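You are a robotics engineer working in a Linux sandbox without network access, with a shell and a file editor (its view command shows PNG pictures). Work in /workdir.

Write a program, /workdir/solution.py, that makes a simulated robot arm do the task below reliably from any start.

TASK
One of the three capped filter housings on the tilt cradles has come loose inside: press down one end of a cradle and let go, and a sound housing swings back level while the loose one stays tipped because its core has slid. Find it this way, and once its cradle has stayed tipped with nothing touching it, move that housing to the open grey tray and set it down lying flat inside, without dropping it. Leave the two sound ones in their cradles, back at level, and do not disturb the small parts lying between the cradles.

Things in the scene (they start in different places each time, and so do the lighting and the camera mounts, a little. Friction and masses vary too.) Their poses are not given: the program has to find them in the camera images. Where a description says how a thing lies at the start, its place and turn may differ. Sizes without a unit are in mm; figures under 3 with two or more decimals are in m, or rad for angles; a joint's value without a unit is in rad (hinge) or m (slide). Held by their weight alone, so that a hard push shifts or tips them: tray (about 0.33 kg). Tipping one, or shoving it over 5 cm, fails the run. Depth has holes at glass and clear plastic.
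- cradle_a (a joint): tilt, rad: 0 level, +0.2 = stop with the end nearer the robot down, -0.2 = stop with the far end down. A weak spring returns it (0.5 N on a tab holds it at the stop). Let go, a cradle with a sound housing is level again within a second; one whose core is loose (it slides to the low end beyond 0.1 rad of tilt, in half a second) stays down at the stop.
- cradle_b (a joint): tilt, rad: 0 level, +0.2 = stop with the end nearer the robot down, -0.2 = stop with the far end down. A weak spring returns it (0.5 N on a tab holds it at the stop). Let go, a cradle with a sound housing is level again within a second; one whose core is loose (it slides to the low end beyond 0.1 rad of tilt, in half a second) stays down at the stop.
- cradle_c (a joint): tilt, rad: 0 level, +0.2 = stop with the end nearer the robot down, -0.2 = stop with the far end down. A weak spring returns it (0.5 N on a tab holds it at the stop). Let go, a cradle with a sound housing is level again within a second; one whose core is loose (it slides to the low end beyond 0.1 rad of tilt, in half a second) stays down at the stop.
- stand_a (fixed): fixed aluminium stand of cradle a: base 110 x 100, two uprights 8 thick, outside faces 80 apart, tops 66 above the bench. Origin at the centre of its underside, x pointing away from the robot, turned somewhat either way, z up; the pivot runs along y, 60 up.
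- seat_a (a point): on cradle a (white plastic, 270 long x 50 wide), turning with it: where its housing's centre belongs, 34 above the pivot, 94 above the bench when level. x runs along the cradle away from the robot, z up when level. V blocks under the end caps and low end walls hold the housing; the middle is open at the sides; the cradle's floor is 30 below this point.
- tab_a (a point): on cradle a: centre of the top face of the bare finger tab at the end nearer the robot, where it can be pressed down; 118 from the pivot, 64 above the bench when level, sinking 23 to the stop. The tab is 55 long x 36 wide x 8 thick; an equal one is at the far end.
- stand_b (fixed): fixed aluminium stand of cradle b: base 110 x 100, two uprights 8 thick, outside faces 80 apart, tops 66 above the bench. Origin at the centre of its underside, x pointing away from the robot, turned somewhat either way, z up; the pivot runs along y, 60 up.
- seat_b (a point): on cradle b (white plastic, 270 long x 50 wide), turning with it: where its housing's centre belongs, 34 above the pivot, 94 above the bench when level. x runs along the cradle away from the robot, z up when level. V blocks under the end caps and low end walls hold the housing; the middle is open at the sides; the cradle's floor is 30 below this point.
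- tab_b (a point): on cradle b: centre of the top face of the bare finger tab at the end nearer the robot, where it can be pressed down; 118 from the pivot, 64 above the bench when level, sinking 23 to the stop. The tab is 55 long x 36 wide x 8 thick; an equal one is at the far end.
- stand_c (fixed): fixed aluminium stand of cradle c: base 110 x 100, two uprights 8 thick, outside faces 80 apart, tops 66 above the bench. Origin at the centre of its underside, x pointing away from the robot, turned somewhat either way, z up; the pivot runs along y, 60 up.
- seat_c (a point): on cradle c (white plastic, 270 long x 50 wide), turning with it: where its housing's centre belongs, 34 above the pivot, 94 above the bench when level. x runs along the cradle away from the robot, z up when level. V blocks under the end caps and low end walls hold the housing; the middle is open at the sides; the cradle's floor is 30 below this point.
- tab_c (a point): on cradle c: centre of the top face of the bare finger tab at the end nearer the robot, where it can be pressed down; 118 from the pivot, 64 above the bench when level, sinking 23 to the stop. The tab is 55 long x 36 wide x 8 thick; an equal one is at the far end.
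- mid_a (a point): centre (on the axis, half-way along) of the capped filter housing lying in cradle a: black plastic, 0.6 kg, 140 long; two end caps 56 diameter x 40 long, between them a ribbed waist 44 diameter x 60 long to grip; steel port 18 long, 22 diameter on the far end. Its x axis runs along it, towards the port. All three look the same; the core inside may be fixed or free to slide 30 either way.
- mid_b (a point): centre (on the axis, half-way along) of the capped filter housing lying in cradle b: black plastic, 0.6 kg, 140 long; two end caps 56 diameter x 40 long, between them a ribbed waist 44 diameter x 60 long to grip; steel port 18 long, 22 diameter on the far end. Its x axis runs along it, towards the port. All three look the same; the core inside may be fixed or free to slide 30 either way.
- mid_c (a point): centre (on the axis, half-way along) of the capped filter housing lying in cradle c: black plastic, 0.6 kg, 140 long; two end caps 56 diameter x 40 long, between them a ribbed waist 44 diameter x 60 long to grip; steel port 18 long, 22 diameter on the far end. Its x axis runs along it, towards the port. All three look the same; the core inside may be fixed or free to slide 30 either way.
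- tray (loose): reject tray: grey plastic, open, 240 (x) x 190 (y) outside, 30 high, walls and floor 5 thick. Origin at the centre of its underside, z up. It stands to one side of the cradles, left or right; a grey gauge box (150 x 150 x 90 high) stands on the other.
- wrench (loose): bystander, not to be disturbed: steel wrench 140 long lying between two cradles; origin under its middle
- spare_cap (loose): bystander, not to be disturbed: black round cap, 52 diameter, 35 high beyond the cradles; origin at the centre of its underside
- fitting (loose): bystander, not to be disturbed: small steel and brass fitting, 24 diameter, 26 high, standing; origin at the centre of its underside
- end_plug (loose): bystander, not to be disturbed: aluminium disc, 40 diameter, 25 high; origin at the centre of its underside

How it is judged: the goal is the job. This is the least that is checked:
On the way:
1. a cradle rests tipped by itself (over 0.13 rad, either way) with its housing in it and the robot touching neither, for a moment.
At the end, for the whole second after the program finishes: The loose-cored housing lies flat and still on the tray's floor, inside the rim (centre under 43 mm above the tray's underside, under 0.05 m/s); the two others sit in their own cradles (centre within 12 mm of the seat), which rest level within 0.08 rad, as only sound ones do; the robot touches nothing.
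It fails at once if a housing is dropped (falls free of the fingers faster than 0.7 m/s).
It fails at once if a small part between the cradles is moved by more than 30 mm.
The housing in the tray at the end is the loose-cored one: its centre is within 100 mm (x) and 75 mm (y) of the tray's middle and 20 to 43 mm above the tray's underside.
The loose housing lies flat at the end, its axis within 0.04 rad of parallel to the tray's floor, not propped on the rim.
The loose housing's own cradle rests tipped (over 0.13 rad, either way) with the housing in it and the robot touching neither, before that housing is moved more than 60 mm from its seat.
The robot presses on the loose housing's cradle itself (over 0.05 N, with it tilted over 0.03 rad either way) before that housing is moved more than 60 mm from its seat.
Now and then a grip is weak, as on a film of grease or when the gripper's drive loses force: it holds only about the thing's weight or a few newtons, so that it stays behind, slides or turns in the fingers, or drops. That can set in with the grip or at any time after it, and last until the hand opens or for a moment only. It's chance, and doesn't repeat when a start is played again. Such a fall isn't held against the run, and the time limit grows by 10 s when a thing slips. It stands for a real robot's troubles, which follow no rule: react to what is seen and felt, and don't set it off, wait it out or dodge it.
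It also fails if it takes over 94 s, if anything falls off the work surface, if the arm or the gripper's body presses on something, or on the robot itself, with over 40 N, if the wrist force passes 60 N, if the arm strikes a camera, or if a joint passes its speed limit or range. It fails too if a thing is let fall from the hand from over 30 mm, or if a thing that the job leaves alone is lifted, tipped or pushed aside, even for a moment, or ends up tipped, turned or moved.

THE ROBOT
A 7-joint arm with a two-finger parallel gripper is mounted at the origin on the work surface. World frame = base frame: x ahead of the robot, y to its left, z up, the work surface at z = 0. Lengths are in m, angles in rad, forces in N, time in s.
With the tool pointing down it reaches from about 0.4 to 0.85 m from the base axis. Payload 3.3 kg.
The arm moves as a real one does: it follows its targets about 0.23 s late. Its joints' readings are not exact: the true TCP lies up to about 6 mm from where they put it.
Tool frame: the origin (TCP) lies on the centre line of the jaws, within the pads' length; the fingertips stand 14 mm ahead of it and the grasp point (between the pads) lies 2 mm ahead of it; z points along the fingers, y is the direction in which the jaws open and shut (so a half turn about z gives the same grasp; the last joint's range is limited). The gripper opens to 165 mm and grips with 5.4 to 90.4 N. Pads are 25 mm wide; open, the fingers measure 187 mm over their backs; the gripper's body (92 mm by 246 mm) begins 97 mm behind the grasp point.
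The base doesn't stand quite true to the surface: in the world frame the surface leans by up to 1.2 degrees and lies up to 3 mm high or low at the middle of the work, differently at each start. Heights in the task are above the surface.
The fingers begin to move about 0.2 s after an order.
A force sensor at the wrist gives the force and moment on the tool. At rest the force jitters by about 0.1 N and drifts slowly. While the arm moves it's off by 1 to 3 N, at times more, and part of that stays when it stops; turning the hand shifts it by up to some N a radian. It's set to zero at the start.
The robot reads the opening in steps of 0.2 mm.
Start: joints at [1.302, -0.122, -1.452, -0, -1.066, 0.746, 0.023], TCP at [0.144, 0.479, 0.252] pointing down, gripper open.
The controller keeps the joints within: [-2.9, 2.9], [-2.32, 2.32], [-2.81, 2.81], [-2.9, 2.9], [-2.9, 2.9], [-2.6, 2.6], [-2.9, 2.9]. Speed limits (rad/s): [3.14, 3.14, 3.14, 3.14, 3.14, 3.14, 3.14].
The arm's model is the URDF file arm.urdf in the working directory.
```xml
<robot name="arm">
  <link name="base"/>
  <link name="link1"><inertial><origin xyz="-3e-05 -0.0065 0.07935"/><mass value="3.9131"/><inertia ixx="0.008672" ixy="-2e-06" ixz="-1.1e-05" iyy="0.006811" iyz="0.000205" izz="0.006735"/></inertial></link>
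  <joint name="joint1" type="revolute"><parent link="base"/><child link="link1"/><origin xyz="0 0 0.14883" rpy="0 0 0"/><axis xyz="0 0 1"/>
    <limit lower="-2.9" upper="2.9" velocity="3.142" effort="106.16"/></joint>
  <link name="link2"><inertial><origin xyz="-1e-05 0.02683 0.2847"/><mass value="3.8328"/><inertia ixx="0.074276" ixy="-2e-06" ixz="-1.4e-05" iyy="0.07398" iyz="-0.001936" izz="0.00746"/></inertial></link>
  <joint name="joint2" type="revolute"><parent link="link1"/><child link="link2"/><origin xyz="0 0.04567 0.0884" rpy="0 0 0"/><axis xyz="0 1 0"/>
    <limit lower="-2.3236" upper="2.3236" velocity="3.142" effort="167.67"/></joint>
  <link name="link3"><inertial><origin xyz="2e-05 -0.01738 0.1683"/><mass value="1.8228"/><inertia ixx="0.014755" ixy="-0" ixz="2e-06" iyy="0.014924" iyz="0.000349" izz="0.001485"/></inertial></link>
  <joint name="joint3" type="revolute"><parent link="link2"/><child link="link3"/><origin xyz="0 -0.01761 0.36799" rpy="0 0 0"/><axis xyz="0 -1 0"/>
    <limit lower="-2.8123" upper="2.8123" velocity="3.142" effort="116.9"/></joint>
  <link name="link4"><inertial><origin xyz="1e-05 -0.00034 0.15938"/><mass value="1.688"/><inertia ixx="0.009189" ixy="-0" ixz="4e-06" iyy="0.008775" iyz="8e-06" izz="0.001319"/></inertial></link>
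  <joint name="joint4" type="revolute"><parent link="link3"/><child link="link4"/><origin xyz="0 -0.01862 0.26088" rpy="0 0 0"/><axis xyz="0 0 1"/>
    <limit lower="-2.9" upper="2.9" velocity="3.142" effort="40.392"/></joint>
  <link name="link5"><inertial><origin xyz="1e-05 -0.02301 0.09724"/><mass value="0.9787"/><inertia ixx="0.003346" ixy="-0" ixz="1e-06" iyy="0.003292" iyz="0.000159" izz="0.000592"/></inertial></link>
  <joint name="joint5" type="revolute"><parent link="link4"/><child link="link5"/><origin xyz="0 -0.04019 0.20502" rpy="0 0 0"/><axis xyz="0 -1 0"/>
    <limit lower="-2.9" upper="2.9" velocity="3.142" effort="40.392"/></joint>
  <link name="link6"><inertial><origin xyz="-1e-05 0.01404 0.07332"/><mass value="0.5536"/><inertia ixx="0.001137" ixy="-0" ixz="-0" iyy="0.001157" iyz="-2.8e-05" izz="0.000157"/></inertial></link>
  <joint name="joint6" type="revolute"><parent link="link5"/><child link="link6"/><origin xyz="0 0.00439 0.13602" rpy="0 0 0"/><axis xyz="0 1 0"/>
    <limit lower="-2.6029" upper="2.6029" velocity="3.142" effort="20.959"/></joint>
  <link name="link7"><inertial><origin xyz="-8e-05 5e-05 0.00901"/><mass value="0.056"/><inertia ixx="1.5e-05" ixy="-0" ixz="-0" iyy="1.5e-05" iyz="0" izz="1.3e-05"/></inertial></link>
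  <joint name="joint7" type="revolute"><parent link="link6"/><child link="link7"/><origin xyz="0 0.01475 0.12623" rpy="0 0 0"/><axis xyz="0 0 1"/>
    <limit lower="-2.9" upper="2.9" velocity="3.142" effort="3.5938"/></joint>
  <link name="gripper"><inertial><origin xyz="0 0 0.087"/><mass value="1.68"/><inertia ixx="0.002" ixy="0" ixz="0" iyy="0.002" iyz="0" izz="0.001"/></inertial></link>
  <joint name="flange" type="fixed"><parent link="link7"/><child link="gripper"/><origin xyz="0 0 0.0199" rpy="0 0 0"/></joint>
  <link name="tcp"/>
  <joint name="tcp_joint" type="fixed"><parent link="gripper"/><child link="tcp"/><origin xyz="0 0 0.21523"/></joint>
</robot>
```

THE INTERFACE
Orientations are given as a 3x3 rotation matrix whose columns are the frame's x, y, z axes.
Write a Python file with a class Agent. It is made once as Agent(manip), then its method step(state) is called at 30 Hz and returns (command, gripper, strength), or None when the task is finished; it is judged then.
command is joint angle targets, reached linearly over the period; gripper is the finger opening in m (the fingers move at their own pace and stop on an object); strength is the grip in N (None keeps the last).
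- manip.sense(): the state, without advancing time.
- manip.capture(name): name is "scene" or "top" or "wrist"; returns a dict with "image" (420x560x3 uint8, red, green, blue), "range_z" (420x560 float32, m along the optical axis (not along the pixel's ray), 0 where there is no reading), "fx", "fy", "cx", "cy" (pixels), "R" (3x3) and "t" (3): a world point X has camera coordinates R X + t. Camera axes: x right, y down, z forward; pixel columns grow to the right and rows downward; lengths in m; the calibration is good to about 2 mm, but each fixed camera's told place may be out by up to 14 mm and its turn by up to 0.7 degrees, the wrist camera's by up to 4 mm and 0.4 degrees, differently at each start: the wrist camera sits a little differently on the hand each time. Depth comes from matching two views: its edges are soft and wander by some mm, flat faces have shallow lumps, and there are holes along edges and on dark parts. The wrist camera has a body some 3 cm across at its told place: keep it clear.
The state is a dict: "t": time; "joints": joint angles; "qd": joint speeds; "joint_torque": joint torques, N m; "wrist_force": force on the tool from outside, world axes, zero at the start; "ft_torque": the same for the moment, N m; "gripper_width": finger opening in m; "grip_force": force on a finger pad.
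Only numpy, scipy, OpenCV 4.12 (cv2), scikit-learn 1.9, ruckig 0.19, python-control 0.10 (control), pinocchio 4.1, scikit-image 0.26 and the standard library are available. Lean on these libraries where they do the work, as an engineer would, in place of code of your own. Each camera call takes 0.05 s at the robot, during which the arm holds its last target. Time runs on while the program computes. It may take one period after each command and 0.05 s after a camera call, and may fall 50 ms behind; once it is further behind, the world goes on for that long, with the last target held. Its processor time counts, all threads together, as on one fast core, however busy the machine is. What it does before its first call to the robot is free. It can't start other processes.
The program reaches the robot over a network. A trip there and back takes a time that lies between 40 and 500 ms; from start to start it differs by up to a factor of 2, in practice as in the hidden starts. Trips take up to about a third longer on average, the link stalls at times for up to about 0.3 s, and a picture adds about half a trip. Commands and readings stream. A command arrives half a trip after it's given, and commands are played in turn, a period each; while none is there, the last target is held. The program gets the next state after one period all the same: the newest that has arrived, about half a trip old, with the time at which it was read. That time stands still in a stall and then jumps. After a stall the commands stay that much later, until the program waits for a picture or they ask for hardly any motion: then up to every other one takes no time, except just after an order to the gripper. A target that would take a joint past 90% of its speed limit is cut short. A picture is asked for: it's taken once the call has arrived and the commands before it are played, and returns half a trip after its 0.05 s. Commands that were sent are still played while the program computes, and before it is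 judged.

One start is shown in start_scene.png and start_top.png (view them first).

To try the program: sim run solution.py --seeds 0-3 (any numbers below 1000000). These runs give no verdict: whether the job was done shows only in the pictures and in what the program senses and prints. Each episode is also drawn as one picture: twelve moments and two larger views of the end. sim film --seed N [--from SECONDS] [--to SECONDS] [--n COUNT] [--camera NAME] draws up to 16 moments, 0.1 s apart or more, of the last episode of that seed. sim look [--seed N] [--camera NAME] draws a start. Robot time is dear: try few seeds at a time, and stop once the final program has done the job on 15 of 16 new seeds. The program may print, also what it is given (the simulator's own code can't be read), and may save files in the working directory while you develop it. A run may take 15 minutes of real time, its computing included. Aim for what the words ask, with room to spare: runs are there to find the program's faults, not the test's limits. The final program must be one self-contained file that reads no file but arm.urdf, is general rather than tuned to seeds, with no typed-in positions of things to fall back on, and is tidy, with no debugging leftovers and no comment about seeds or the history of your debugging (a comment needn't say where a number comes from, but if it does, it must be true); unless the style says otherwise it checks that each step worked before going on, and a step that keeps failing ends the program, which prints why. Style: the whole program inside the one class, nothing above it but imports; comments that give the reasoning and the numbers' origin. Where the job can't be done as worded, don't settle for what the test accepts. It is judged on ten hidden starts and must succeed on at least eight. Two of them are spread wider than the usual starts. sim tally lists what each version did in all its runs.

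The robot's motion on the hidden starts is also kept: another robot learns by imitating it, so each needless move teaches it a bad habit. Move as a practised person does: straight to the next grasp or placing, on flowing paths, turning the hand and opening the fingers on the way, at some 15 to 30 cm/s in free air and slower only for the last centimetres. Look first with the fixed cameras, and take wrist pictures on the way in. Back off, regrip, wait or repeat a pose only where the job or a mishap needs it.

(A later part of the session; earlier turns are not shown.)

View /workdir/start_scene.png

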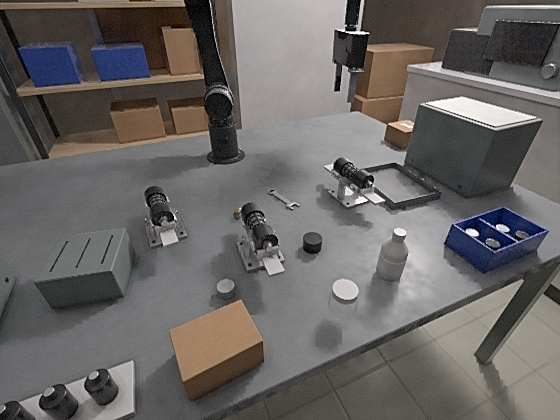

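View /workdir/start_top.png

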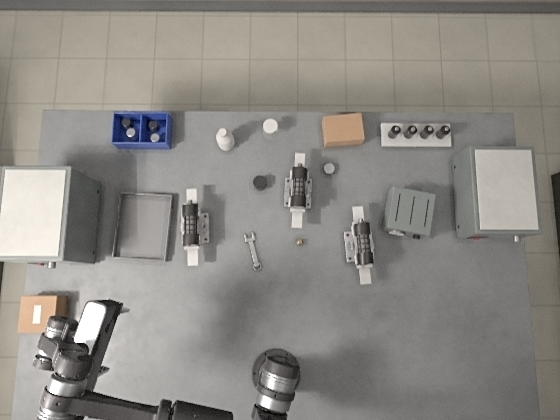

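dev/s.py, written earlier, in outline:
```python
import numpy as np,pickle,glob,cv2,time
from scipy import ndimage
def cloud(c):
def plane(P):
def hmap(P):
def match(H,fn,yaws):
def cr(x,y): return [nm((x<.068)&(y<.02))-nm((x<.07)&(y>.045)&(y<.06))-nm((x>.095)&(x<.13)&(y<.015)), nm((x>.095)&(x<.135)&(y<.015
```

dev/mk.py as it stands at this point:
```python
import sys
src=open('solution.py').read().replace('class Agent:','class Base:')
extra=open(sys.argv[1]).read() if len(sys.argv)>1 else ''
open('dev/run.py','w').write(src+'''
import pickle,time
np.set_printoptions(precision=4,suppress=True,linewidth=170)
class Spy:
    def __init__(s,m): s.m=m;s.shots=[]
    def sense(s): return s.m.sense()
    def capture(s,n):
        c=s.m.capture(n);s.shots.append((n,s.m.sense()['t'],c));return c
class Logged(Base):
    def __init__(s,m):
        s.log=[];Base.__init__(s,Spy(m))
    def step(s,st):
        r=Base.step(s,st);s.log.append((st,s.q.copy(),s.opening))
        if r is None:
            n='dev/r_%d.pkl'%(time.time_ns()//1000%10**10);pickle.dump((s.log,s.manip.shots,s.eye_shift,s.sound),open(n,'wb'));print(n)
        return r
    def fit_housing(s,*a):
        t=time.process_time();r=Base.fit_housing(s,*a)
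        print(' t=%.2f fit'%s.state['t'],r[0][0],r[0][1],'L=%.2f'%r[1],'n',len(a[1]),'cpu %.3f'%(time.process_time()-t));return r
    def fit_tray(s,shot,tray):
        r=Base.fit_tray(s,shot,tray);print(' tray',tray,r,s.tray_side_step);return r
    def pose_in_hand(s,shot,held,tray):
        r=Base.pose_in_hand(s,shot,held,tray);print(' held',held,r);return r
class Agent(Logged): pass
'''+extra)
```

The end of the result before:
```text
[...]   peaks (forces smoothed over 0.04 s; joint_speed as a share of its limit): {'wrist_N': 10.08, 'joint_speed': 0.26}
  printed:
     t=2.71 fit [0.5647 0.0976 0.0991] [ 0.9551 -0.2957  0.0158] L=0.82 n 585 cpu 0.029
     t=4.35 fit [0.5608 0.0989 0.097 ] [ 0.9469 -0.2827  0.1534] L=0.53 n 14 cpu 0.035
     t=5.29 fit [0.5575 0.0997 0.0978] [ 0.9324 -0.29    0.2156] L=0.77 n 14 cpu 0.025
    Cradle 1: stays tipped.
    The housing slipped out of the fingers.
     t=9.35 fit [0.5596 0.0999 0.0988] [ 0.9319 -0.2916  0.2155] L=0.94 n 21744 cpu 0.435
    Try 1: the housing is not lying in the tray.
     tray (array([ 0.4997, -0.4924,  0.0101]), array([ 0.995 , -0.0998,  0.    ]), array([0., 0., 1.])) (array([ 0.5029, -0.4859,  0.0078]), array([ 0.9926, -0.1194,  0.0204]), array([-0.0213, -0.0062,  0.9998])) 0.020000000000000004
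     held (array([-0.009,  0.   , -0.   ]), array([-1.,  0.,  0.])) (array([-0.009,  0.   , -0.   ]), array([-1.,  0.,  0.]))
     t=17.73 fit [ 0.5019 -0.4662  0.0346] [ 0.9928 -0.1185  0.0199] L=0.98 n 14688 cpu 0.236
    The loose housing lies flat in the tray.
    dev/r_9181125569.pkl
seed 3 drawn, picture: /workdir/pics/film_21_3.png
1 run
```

```bash
cd /workdir; cat > dev/f_steep.py <<'E'
class Agent(Logged):
    TOWARDS_CORE=-0.012
    done=False
    def pick(s,h,v):
        if not s.done: h=(h[0]-.008*s.UP,h[1])
        return (yield from Logged.pick(s,h,v))
    def deliver(s,held,housing,tray):
        if not s.done:
            s.done=True;p,R=s.tool();al=tray[1];g=s.at_height(tray[0]-[0,.03,0],.13)
            yield from s.move([(s.at_height(p,.22),R,.2),(s.at_height(g,.22),s.hand(al),.25),(g,s.hand(al),.2)])
            s.strength=5.4;yield from s.wait(1.);s.TURN_RATE=.4
            yield from s.move([(g,s.hand(al*np.cos(.7)-s.UP*np.sin(.7)),.2)]);s.TURN_RATE=1.2
            yield from s.wait(.3)
            s.strength=60;yield from s.wait(.4)
            yield from s.move([(g+.04*s.UP,s.hand(al),.2)])
        return (yield from Logged.deliver(s,held,housing,tray))
E
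python dev/mk.py dev/f_steep.py; sim run dev/run.py --seeds 1; python dev/pl.py $(ls -t dev/r_*|head -1)
```

View /workdir/dev/b.png

```text
seed 1: ran (23.04 s, 0.31 s of it while the program computed)
  peaks (forces smoothed over 0.04 s; joint_speed as a share of its limit): {'wrist_N': 10.18, 'joint_speed': 0.27}
  printed:
     t=2.06 fit [0.4986 0.2259 0.0992] [ 0.9873 -0.1577 -0.0207] L=0.73 n 585 cpu 0.046
     t=3.72 fit [0.4928 0.2268 0.0978] [ 0.9723 -0.1582  0.172 ] L=0.58 n 14 cpu 0.054
     t=4.67 fit [0.4913 0.2273 0.0986] [ 0.972  -0.151   0.1799] L=0.84 n 14 cpu 0.034
    Cradle 1: stays tipped.
     tray (array([0.4386, 0.4909, 0.0102]), array([ 0.995 , -0.0998,  0.    ]), array([0., 0., 1.])) (array([0.4362, 0.4908, 0.0135]), array([ 0.9963, -0.0838, -0.0182]), array([ 0.0179, -0.0036,  0.9998])) -0.02
     held (array([0.012, 0.   , 0.   ]), array([-1.,  0., -0.])) (array([-0.003 ,  0.    ,  0.0027]), array([-0.6675,  0.    , -0.7446]))
     held (array([-0.003 ,  0.    ,  0.0027]), array([-0.6675,  0.    , -0.7446])) (array([-0.003 ,  0.    ,  0.0027]), array([-0.6675,  0.    , -0.7446]))
    The housing has turned 0.84 rad in the fingers: laying it flat.
     t=21.04 fit [0.4421 0.4695 0.0401] [ 0.9962 -0.0858 -0.0181] L=0.98 n 14064 cpu 0.180
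     t=21.60 fit [0.4415 0.4696 0.04  ] [ 0.9961 -0.0868 -0.0184] L=0.99 n 13776 cpu 0.052
    The loose housing lies flat in the tray.
    dev/r_9255875849.pkl
seed 1 drawn, picture: /workdir/pics/film_22_1.png
1 run
```

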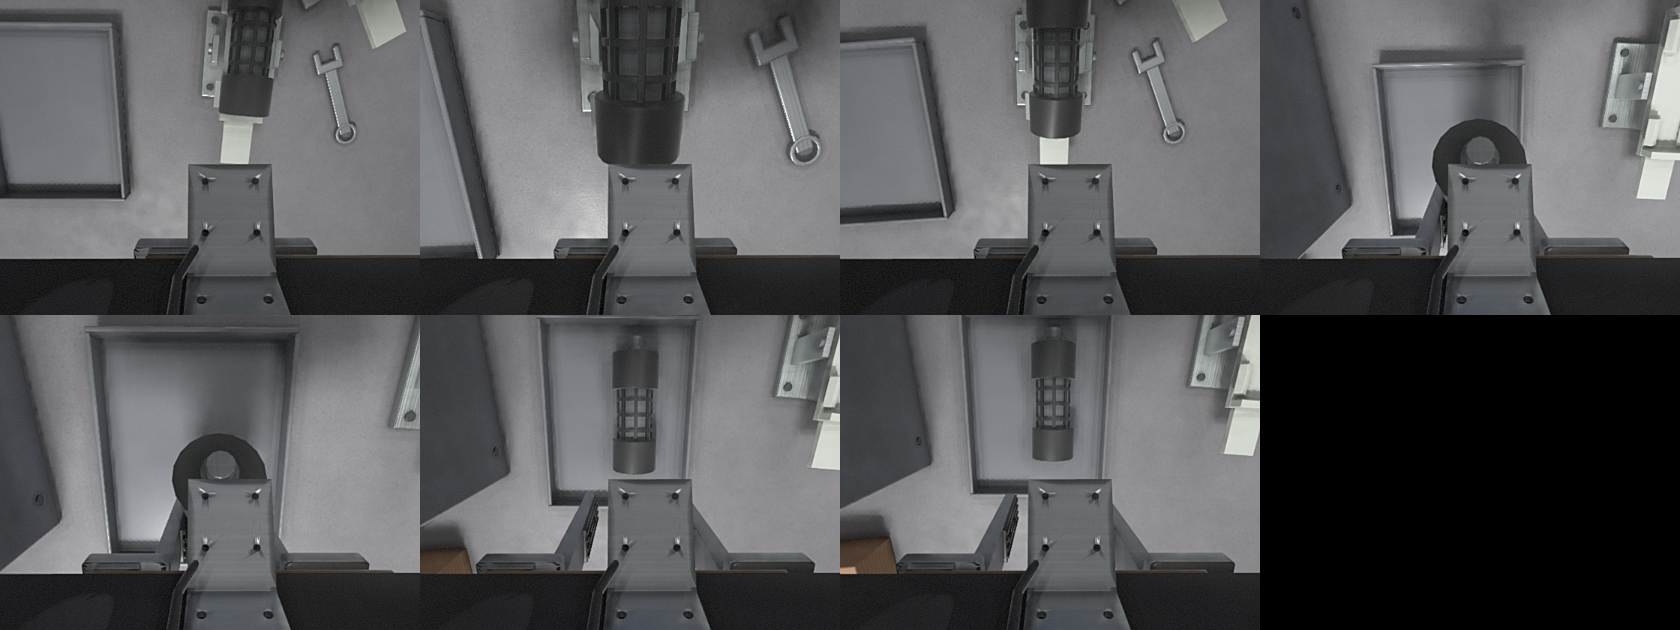

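```bash
cd /workdir; sed -n 1,345p solution.py; awk 'length>120{print FILENAME": "FNR": "length}' solution.py
```

```text
from collections import deque
from itertools import permutations

import cv2
import numpy as np
import pinocchio as pin
from scipy import fft, ndimage
from scipy.optimize import least_squares


class Agent:
    """Finds the loose-cored housing by pressing the cradles, and lays it in the tray.

    The top camera finds the cradles and the tray, to within its 2 to 3 cm of calibration
    error. Whatever is touched is measured again with the wrist camera on the way in: it
    rides on the hand, so the error of the joint readings drops out. The job is a generator
    that yields once per control period. A housing's pose is (centre, unit axis), the axis
    pointing away from the robot; the tray's is (middle of its floor, long direction, normal).
    """

    class Failed(Exception):
        """A step cannot be done; the message says why."""

    DT = 1 / 30
    UP = np.array([0.0, 0.0, 1.0])

    # Sizes from the task description.
    CAP_RADIUS = 0.028
    WAIST_RADIUS = 0.021        # 22 mm over the ribs, a little less between them
    HALF_WAIST = 0.030
    HALF_LENGTH = 0.070
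    SEAT_ABOVE_PIVOT = 0.034
    TAB_ABOVE_PIVOT = 0.004
    TAB_REACH = 0.118
    TRAY_RIM = np.array([0.1175, 0.0925])   # half sizes, to the middle of the walls
    TIP_AHEAD = 0.014
    HALF_PAD = 0.0125
    HALF_BODY = np.array([0.046, 0.123])

    # Tilts. The core slides beyond 0.1 and the stop is at 0.2. The tab's height is known to some
    # 4 mm, or 0.04 rad: aiming just short of the stop is deep enough at worst, and at the other
    # extreme leans on the stop with under 10 N, as the arm gives about 1 mm for 3 N.
    PRESS_TILT = 0.195
    PRESSED_ENOUGH = 0.13
    LEVEL = 0.06                # a margin below the 0.08 that counts as level
    AT_STOP = 0.175

    # Heights of the TCP. The housings' tops are at 0.122.
    LOOK_HEIGHT = 0.19          # the wrist camera sees both caps from here
    HOP_HEIGHT = 0.17           # enough to carry a housing out of its own cradle
    CARRY_HEIGHT = 0.22         # clears the others even if the load swings end down
    SEARCH_HEIGHT = 0.28

    FAST, NEAR, CREEP = 0.28, 0.06, 0.02   # m/s: free air, last centimetres, feeling for contact
    TURN_RATE = 1.2                         # rad/s

    OPEN = 0.080                # 18 mm each side of the waist
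    NARROW = 0.064              # where walls may be close
    FIRM, LIGHT = 60.0, 5.4     # N; in the lightest grip the housing can swivel
    TOWARDS_CORE = 0.009        # grip towards the slid core; leaves 8 mm between pad and cap
    BUMP = 12.0                 # N, well over the sensor's 1 to 3 N error in motion
    TRIES = 4

    # Height map: 5 mm cells over all that the arm can reach.
    CELL = 0.005
    MAP_ORIGIN = np.array([0.05, -0.9])
    MAP_SHAPE = (192, 360)

    def __init__(self, manip):
        cv2.setNumThreads(1)
        self.manip = manip
        self.model = pin.buildModelFromUrdf("arm.urdf")
        self.data = self.model.createData()
        self.tcp = self.model.getFrameId("tcp")
        self.cell_xy = self.MAP_ORIGIN + self.CELL * np.moveaxis(np.indices(self.MAP_SHAPE), 0, -1)
        # Prepared before the first call to the robot, while computing is free.
        self.cradle_bank = self.template_bank(self.cradle_template, np.arange(-1.2, 1.21, 0.06))
        self.tray_bank = self.template_bank(self.tray_template, np.arange(-1.55, 1.56, 0.05))

        self.state = manip.sense()
        self.q = np.array(self.state["joints"])
        self.posture = self.q.copy()
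        self.opening, self.strength = self.state["gripper_width"], self.FIRM
        self.eye_shift = np.zeros(3)    # correction of the wrist camera's place, camera axes
        self.eye_in_tool = None         # wrist camera's (place, turn) in the tool frame
        self.map_shift = np.zeros(3)    # from the top camera's places to the wrist camera's
        self.tray_side_step = 0.0       # of the housing's spot from the tray's middle
        self.heights = None             # map of all that stays where it is
        self.sound = []                 # centres of the housings that are to stay
        self.recent_lift = deque(maxlen=20)     # upward wrist force over the last periods
        self.script = self.job()

    def step(self, state):
        self.state = state
        self.recent_lift.append(state["wrist_force"][2])
        try:
            next(self.script)
        except StopIteration:
            return None
        except self.Failed as why:
            print(f"Giving up at {state['t']:.1f} s: {why}")
            return None
        return self.q.copy(), self.opening, self.strength

    # ---------------------------------------------------------------- the job

    def job(self):
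        cradles, tray = self.survey()
        self.calibrate_wrist()
        loose, housing = yield from self.find_loose(cradles)
        self.sound = [centre + self.map_shift for i, (centre, _) in enumerate(cradles) if i != loose]
        emptied = np.linalg.norm(self.cell_xy - cradles[loose][0][:2], axis=2) < 0.085
        self.heights[emptied] = np.minimum(self.heights[emptied], 0.07)     # the bare cradle
        tray = (tray[0] + self.map_shift, *tray[1:])

        view = None
        for attempt in range(self.TRIES):
            left_at = housing[0]
            held = yield from self.pick(housing, view)
            if held is not None:
                tray, laid_at = yield from self.deliver(held, housing, tray)
                left_at = left_at if laid_at is None else laid_at
            housing, view = yield from self.find_again(left_at)
            if self.lies_in_tray(housing, tray):
                print("The loose housing lies flat in the tray.")
                return
            print(f"Try {attempt + 1}: the housing is not lying in the tray.")
        raise self.Failed("the housing could not be brought to lie in the tray")

    def find_loose(self, cradles):
        """Tests the cradles in turn until one stays down. Returns its index and its housing's pose."""
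        self.opening = 0.0              # the shut fingers make one pressing finger
        start = self.tool()[0]
        order = min(permutations(range(3)), key=lambda row: np.linalg.norm(
            np.diff([start] + [cradles[i][0] for i in row], axis=0), axis=1).sum())
        # If none stays down, a core may be slow: go back along the row, holding for longer.
        for hold, row in ((0.0, order), (1.0, order[::-1])):
            for i in row:
                try:
                    housing, tipped = yield from self.test_cradle(*cradles[i], hold)
                except self.Failed as why:
                    print(f"Testing the cradle again: {why}.")
                    housing, tipped = yield from self.test_cradle(*cradles[i], hold)
                print(f"Cradle {order.index(i) + 1}: {'stays tipped' if tipped else 'back at level'}.")
                if tipped:
                    return i, housing
        raise self.Failed("none of the cradles stays tipped")

    def test_cradle(self, mapped, axis, hold):
        """Presses the near tab and lets go. Returns the housing's pose and whether it stayed tipped."""
        centre = mapped + self.map_shift
        yield from self.move([(self.at_height(centre - 0.095 * axis, self.LOOK_HEIGHT),
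                               self.hand(axis), self.FAST)])
        # The grid covers the top camera's error, and the bench's lean for the height.
        steps = np.mgrid[-0.036:0.037:0.006, -0.036:0.037:0.009, -0.016:0.017:0.008].reshape(3, -1).T
        centres = centre + steps @ self.hand(axis).T
        (centre, axis), up = self.measure(centres, np.tile(axis, (len(centres), 1)))
        self.map_shift = centre - mapped

        pivot = centre + self.SEAT_ABOVE_PIVOT * self.hand(axis)[:, 2]
        along = self.unit(axis - (axis @ up) * up)
        R = self.hand(along)
        tilts = np.arange(-0.04, 0.23, 0.02)[:, None]
        swing = (pivot + self.SEAT_ABOVE_PIVOT * (np.cos(tilts) * up - np.sin(tilts) * along),
                 np.cos(tilts) * along + np.sin(tilts) * up)

        # The tab slopes away under the flat fingertips, so it is their inner edge that bears on it.
        lever = self.TAB_REACH - self.HALF_PAD
        touch = pivot - self.TAB_REACH * along + (self.TAB_ABOVE_PIVOT + self.TIP_AHEAD) * up
        legs = [(touch + 0.07 * up, R, self.FAST), (touch + 0.012 * up, R, self.FAST)]
        depth = lever * np.tan(self.PRESS_TILT)
        for _ in range(self.TRIES):
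            blocked = yield from self.move(legs + [(touch - depth * up, R, self.NEAR)], halt=self.bump_guard())
            yield from self.settle()
            tilt = np.arcsin(self.measure(*swing)[0][1] @ up)
            if tilt > self.PRESSED_ENOUGH:
                break
            if blocked:
                yield from self.move([(touch + 0.1 * up, R, self.FAST)])
                raise self.Failed("the finger met something other than the tab")
            legs, depth = [], depth + min(lever * (self.PRESS_TILT - tilt), 0.008)
        else:
            raise self.Failed("the cradle does not go down")
        # Settling, the picture and the arm's lag already give the core its half second.
        yield from self.wait(hold)

        yield from self.move([(self.at_height(touch, pivot[2] - 0.06 + self.LOOK_HEIGHT), R, self.FAST)])
        # Most of a second has passed since letting go, so a sound cradle has long left the stop.
        for waited in range(self.TRIES):
            housing, _ = self.measure(*swing)
            tilt = np.arcsin(housing[1] @ up)
            if abs(tilt) < self.LEVEL:
                return housing, False
            if tilt > (self.PRESSED_ENOUGH if waited else self.AT_STOP):
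                return housing, True
            yield from self.wait(0.4)
        raise self.Failed(f"the cradle rests neither level nor tipped, at {tilt:.2f} rad")

    def pick(self, housing, view):
        """Grips the waist, square to the axis. Returns the housing's pose in the tool frame, or None."""
        centre, axis = housing
        if view is None or centre[2] > 0.075:
            # In its cradle. Tipped, it has its core at the low end: gripping nearer to that
            # spares the pads some of the moment.
            grip, R = centre - self.TOWARDS_CORE * np.clip(axis[2] / 0.15, -1, 1) * axis, self.hand(axis)
            route, self.opening = [(0.075, self.FAST), (0.025, 0.18), (0.0, self.NEAR)], self.OPEN
        else:
            # Fallen among other things: come in from above them all, and slowly enough to stop.
            grip, R = self.clearest_grip(housing, view)
            route, self.opening = [(0.17, self.FAST), (0.06, 0.15), (0.0, 0.035)], self.NARROW
        if (yield from self.move([(grip - back * R[:, 2], R, speed) for back, speed in route], halt=self.bump_guard())):
            print("The fingers met something on the way to the waist.")
            return None
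        for _ in range(2):
            # The fingers start as late as the arm arrives, so there is no need to wait for it.
            self.opening, self.strength = 0.0, self.FIRM
            yield from self.wait(1.5, until=lambda: self.state["grip_force"] > 0.5 or self.state["gripper_width"] < 0.03)
            yield from self.wait(0.15, until=self.gripping_firmly)
            if self.holding() and self.gripping_firmly():
                return R.T @ (centre - grip) * [1, 0, 1], R.T @ axis
            print(f"No firm hold: {self.state['grip_force']:.0f} N at {self.state['gripper_width']:.3f} m.")
            on_waist = self.holding()
            yield from self.let_go()
            if not on_waist:
                break
        return None

    def deliver(self, held, housing, tray):
        """Takes the housing to the tray. Returns the tray's pose, and where it was laid (None if lost)."""
        p, R = self.tool()
        spot, along = self.spot_in(tray)
        R_tray = self.hand(along)
        way = np.linspace(p, spot, 30)[:, :2]
        passes_others = any(np.linalg.norm(way - other[:2], axis=1).min() < 0.12 for other in self.sound)
        height = self.CARRY_HEIGHT if passes_others else self.HOP_HEIGHT
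        # Straight out of the V blocks first; then level, so that the core stays where it is.
        legs = [(p - 0.025 * R[:, 2], R, 0.12),
                (self.at_height(p, height), self.hand(housing[1] * [1, 1, 0]), self.FAST),
                (self.at_height(spot, height), R_tray, self.FAST)]
        if passes_others:
            legs.append((self.at_height(spot, self.HOP_HEIGHT), R_tray, self.FAST))
        yield from self.move(legs, brake=lambda: not self.holding())
        # Fingers that have lost their drive may stay apart with nothing between them.
        empty = self.state["grip_force"] < 0.3 and np.median(self.recent_lift) > -3.0
        if empty or not self.holding():
            print("The housing slipped out of the fingers.")
            return tray, None
        shot = self.look()
        tray = self.fit_tray(shot, tray)
        if self.holding():
            yield from self.set_down(self.pose_in_hand(shot, held, tray), tray)
        return tray, self.spot_in(tray)[0] + self.CAP_RADIUS * tray[2]

    def set_down(self, held, tray):
        """Lowers the housing until the floor bears it, lays it flat if it hangs askew, and lets go."""
        (spot, along), up = self.spot_in(tray), tray[2]
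        R = self.hand(along)

        def lowest(held):
            """The pitch, and the way from the TCP to the foot: the lowest point of the lower end."""
            centre, axis = R @ held[0], R @ held[1]
            pitch = np.arctan2(axis @ up, axis @ along)
            end = centre - np.copysign(self.HALF_LENGTH, pitch) * axis
            return pitch, end - self.CAP_RADIUS * (np.cos(pitch) * up - np.sin(pitch) * along)

        def foothold(pitch):
            """Where the foot belongs. A steep end face overhangs it by up to 56 mm, so it keeps off the wall."""
            return spot - np.copysign(self.HALF_LENGTH - 0.03 * np.sin(pitch) ** 2, pitch) * along

        # Heights below are the TCP's over the floor. Hanging steeply, the housing may slide on
        # until a cap meets the fingers, so contact may come up to 35 mm sooner.
        pitch, foot = lowest(held)
        base = foothold(pitch) - foot + (foot @ up) * up
        first = -foot @ up + (0.035 if abs(pitch) > 0.3 else 0.0)
        flat = self.CAP_RADIUS + held[0][2]

        def height():
            return (self.tool()[0] - spot) @ up

        # Contact is the weight, 6 N, leaving the wrist; speeding up and slowing down can fake 3 N.
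        # The arm runs on for a third of a second after it is felt, so the last millimetres are slow.
        hanging = np.median(self.recent_lift)

        def landed():
            threshold = 4.5 if height() < first + 0.012 else 8.0
            return self.state["wrist_force"][2] - hanging > threshold or not self.holding()

        route = [(first + 0.07, self.FAST), (first + 0.02, 0.2), (first + 0.003, self.NEAR)]
        for beyond in (0.004, 0.008, 0.012, 0.016):
            legs = [(base + h * up, R, speed) for h, speed in route + [(flat - beyond, self.CREEP)] if h < height()]
            if legs and not (yield from self.move(legs, halt=landed)):
                yield from self.settle(until=landed)
            if landed():
                break
        else:
            raise self.Failed("the tray's floor is not felt where it was seen")

        if self.holding() and height() > flat + 0.005:
            # It has met the floor early, so it has turned or sunk in the fingers.
            held = self.pose_in_hand(self.look(), held, tray)
            pitch, foot = lowest(held)
            if abs(pitch) > 0.08:
                print(f"The housing has turned {pitch:.2f} rad in the fingers: laying it flat.")
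                if abs(pitch) > 0.5:    # this steep, it may also have slid along itself
                    foot = foot - (height() + foot @ up) / np.sin(pitch) * (R @ held[1])
                # Swing the hand down about the foot, and let the housing swivel between the pads.
                self.strength = self.LIGHT
                yield from self.wait(0.2)
                start = self.tool()[0] + foot - foothold(pitch)
                arc = [start + foothold(left) - pin.exp3((pitch - left) * np.cross(up, along)) @ foot
                       for left in np.linspace(0.8, 0.01, 5) * pitch]
                yield from self.move([(point, R, self.NEAR) for point in arc], halt=self.bump_guard())
                yield from self.settle()
        yield from self.let_go()

    def let_go(self):
        self.opening = self.NARROW
        yield from self.wait(1.5, until=lambda: self.state["gripper_width"] > self.NARROW - 0.01)

    def find_again(self, expected):
        """Lifts the empty hand clear and finds the housing at rest. Returns its pose and the wrist picture."""
        p, R = self.tool()
        along = self.unit(-R[:, 0] * [1, 1, 0])
        self.opening = max(self.opening, self.NARROW)
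        # Out the way the fingers came in, then back a little, so that the wrist camera sees past them.
        legs = [(p - 0.06 * R[:, 2], R, 0.18)] if p[2] < 0.15 else []
        yield from self.move(legs + [(self.at_height(p - 0.08 * along, max(p[2], self.LOOK_HEIGHT)),
                                      self.hand(along), self.FAST)])
        for _ in range(5 * self.TRIES):
            shot = self.look()
            found = self.search(shot, 0.5)
            if found is not None and np.linalg.norm(found[0] - expected) < 0.005:
                return found, shot
            if found is None:
                # It may have rolled out of view. The top camera's blurred hint is checked from close by.
                top = self.manip.capture("top")
                found = self.search(dict(top, t=top["t"] - top["R"] @ self.map_shift), 0.2)
            p, R = self.tool()
            if found is None:
                goal = self.at_height(p * max(0.85, 0.35 / np.hypot(*p[:2])), self.SEARCH_HEIGHT)   # clear of the view
            else:
                expected, along = found[0], self.unit(found[1] * [1, 1, 0])
                goal, R = self.at_height(expected - 0.08 * along, self.LOOK_HEIGHT), self.hand(along)
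            if np.linalg.norm(goal - p) > 0.05:
                yield from self.move([(goal, R, self.FAST)])
solution.py: 217: 121
solution.py: 375: 123
solution.py: 642: 124
solution.py: 679: 128
```

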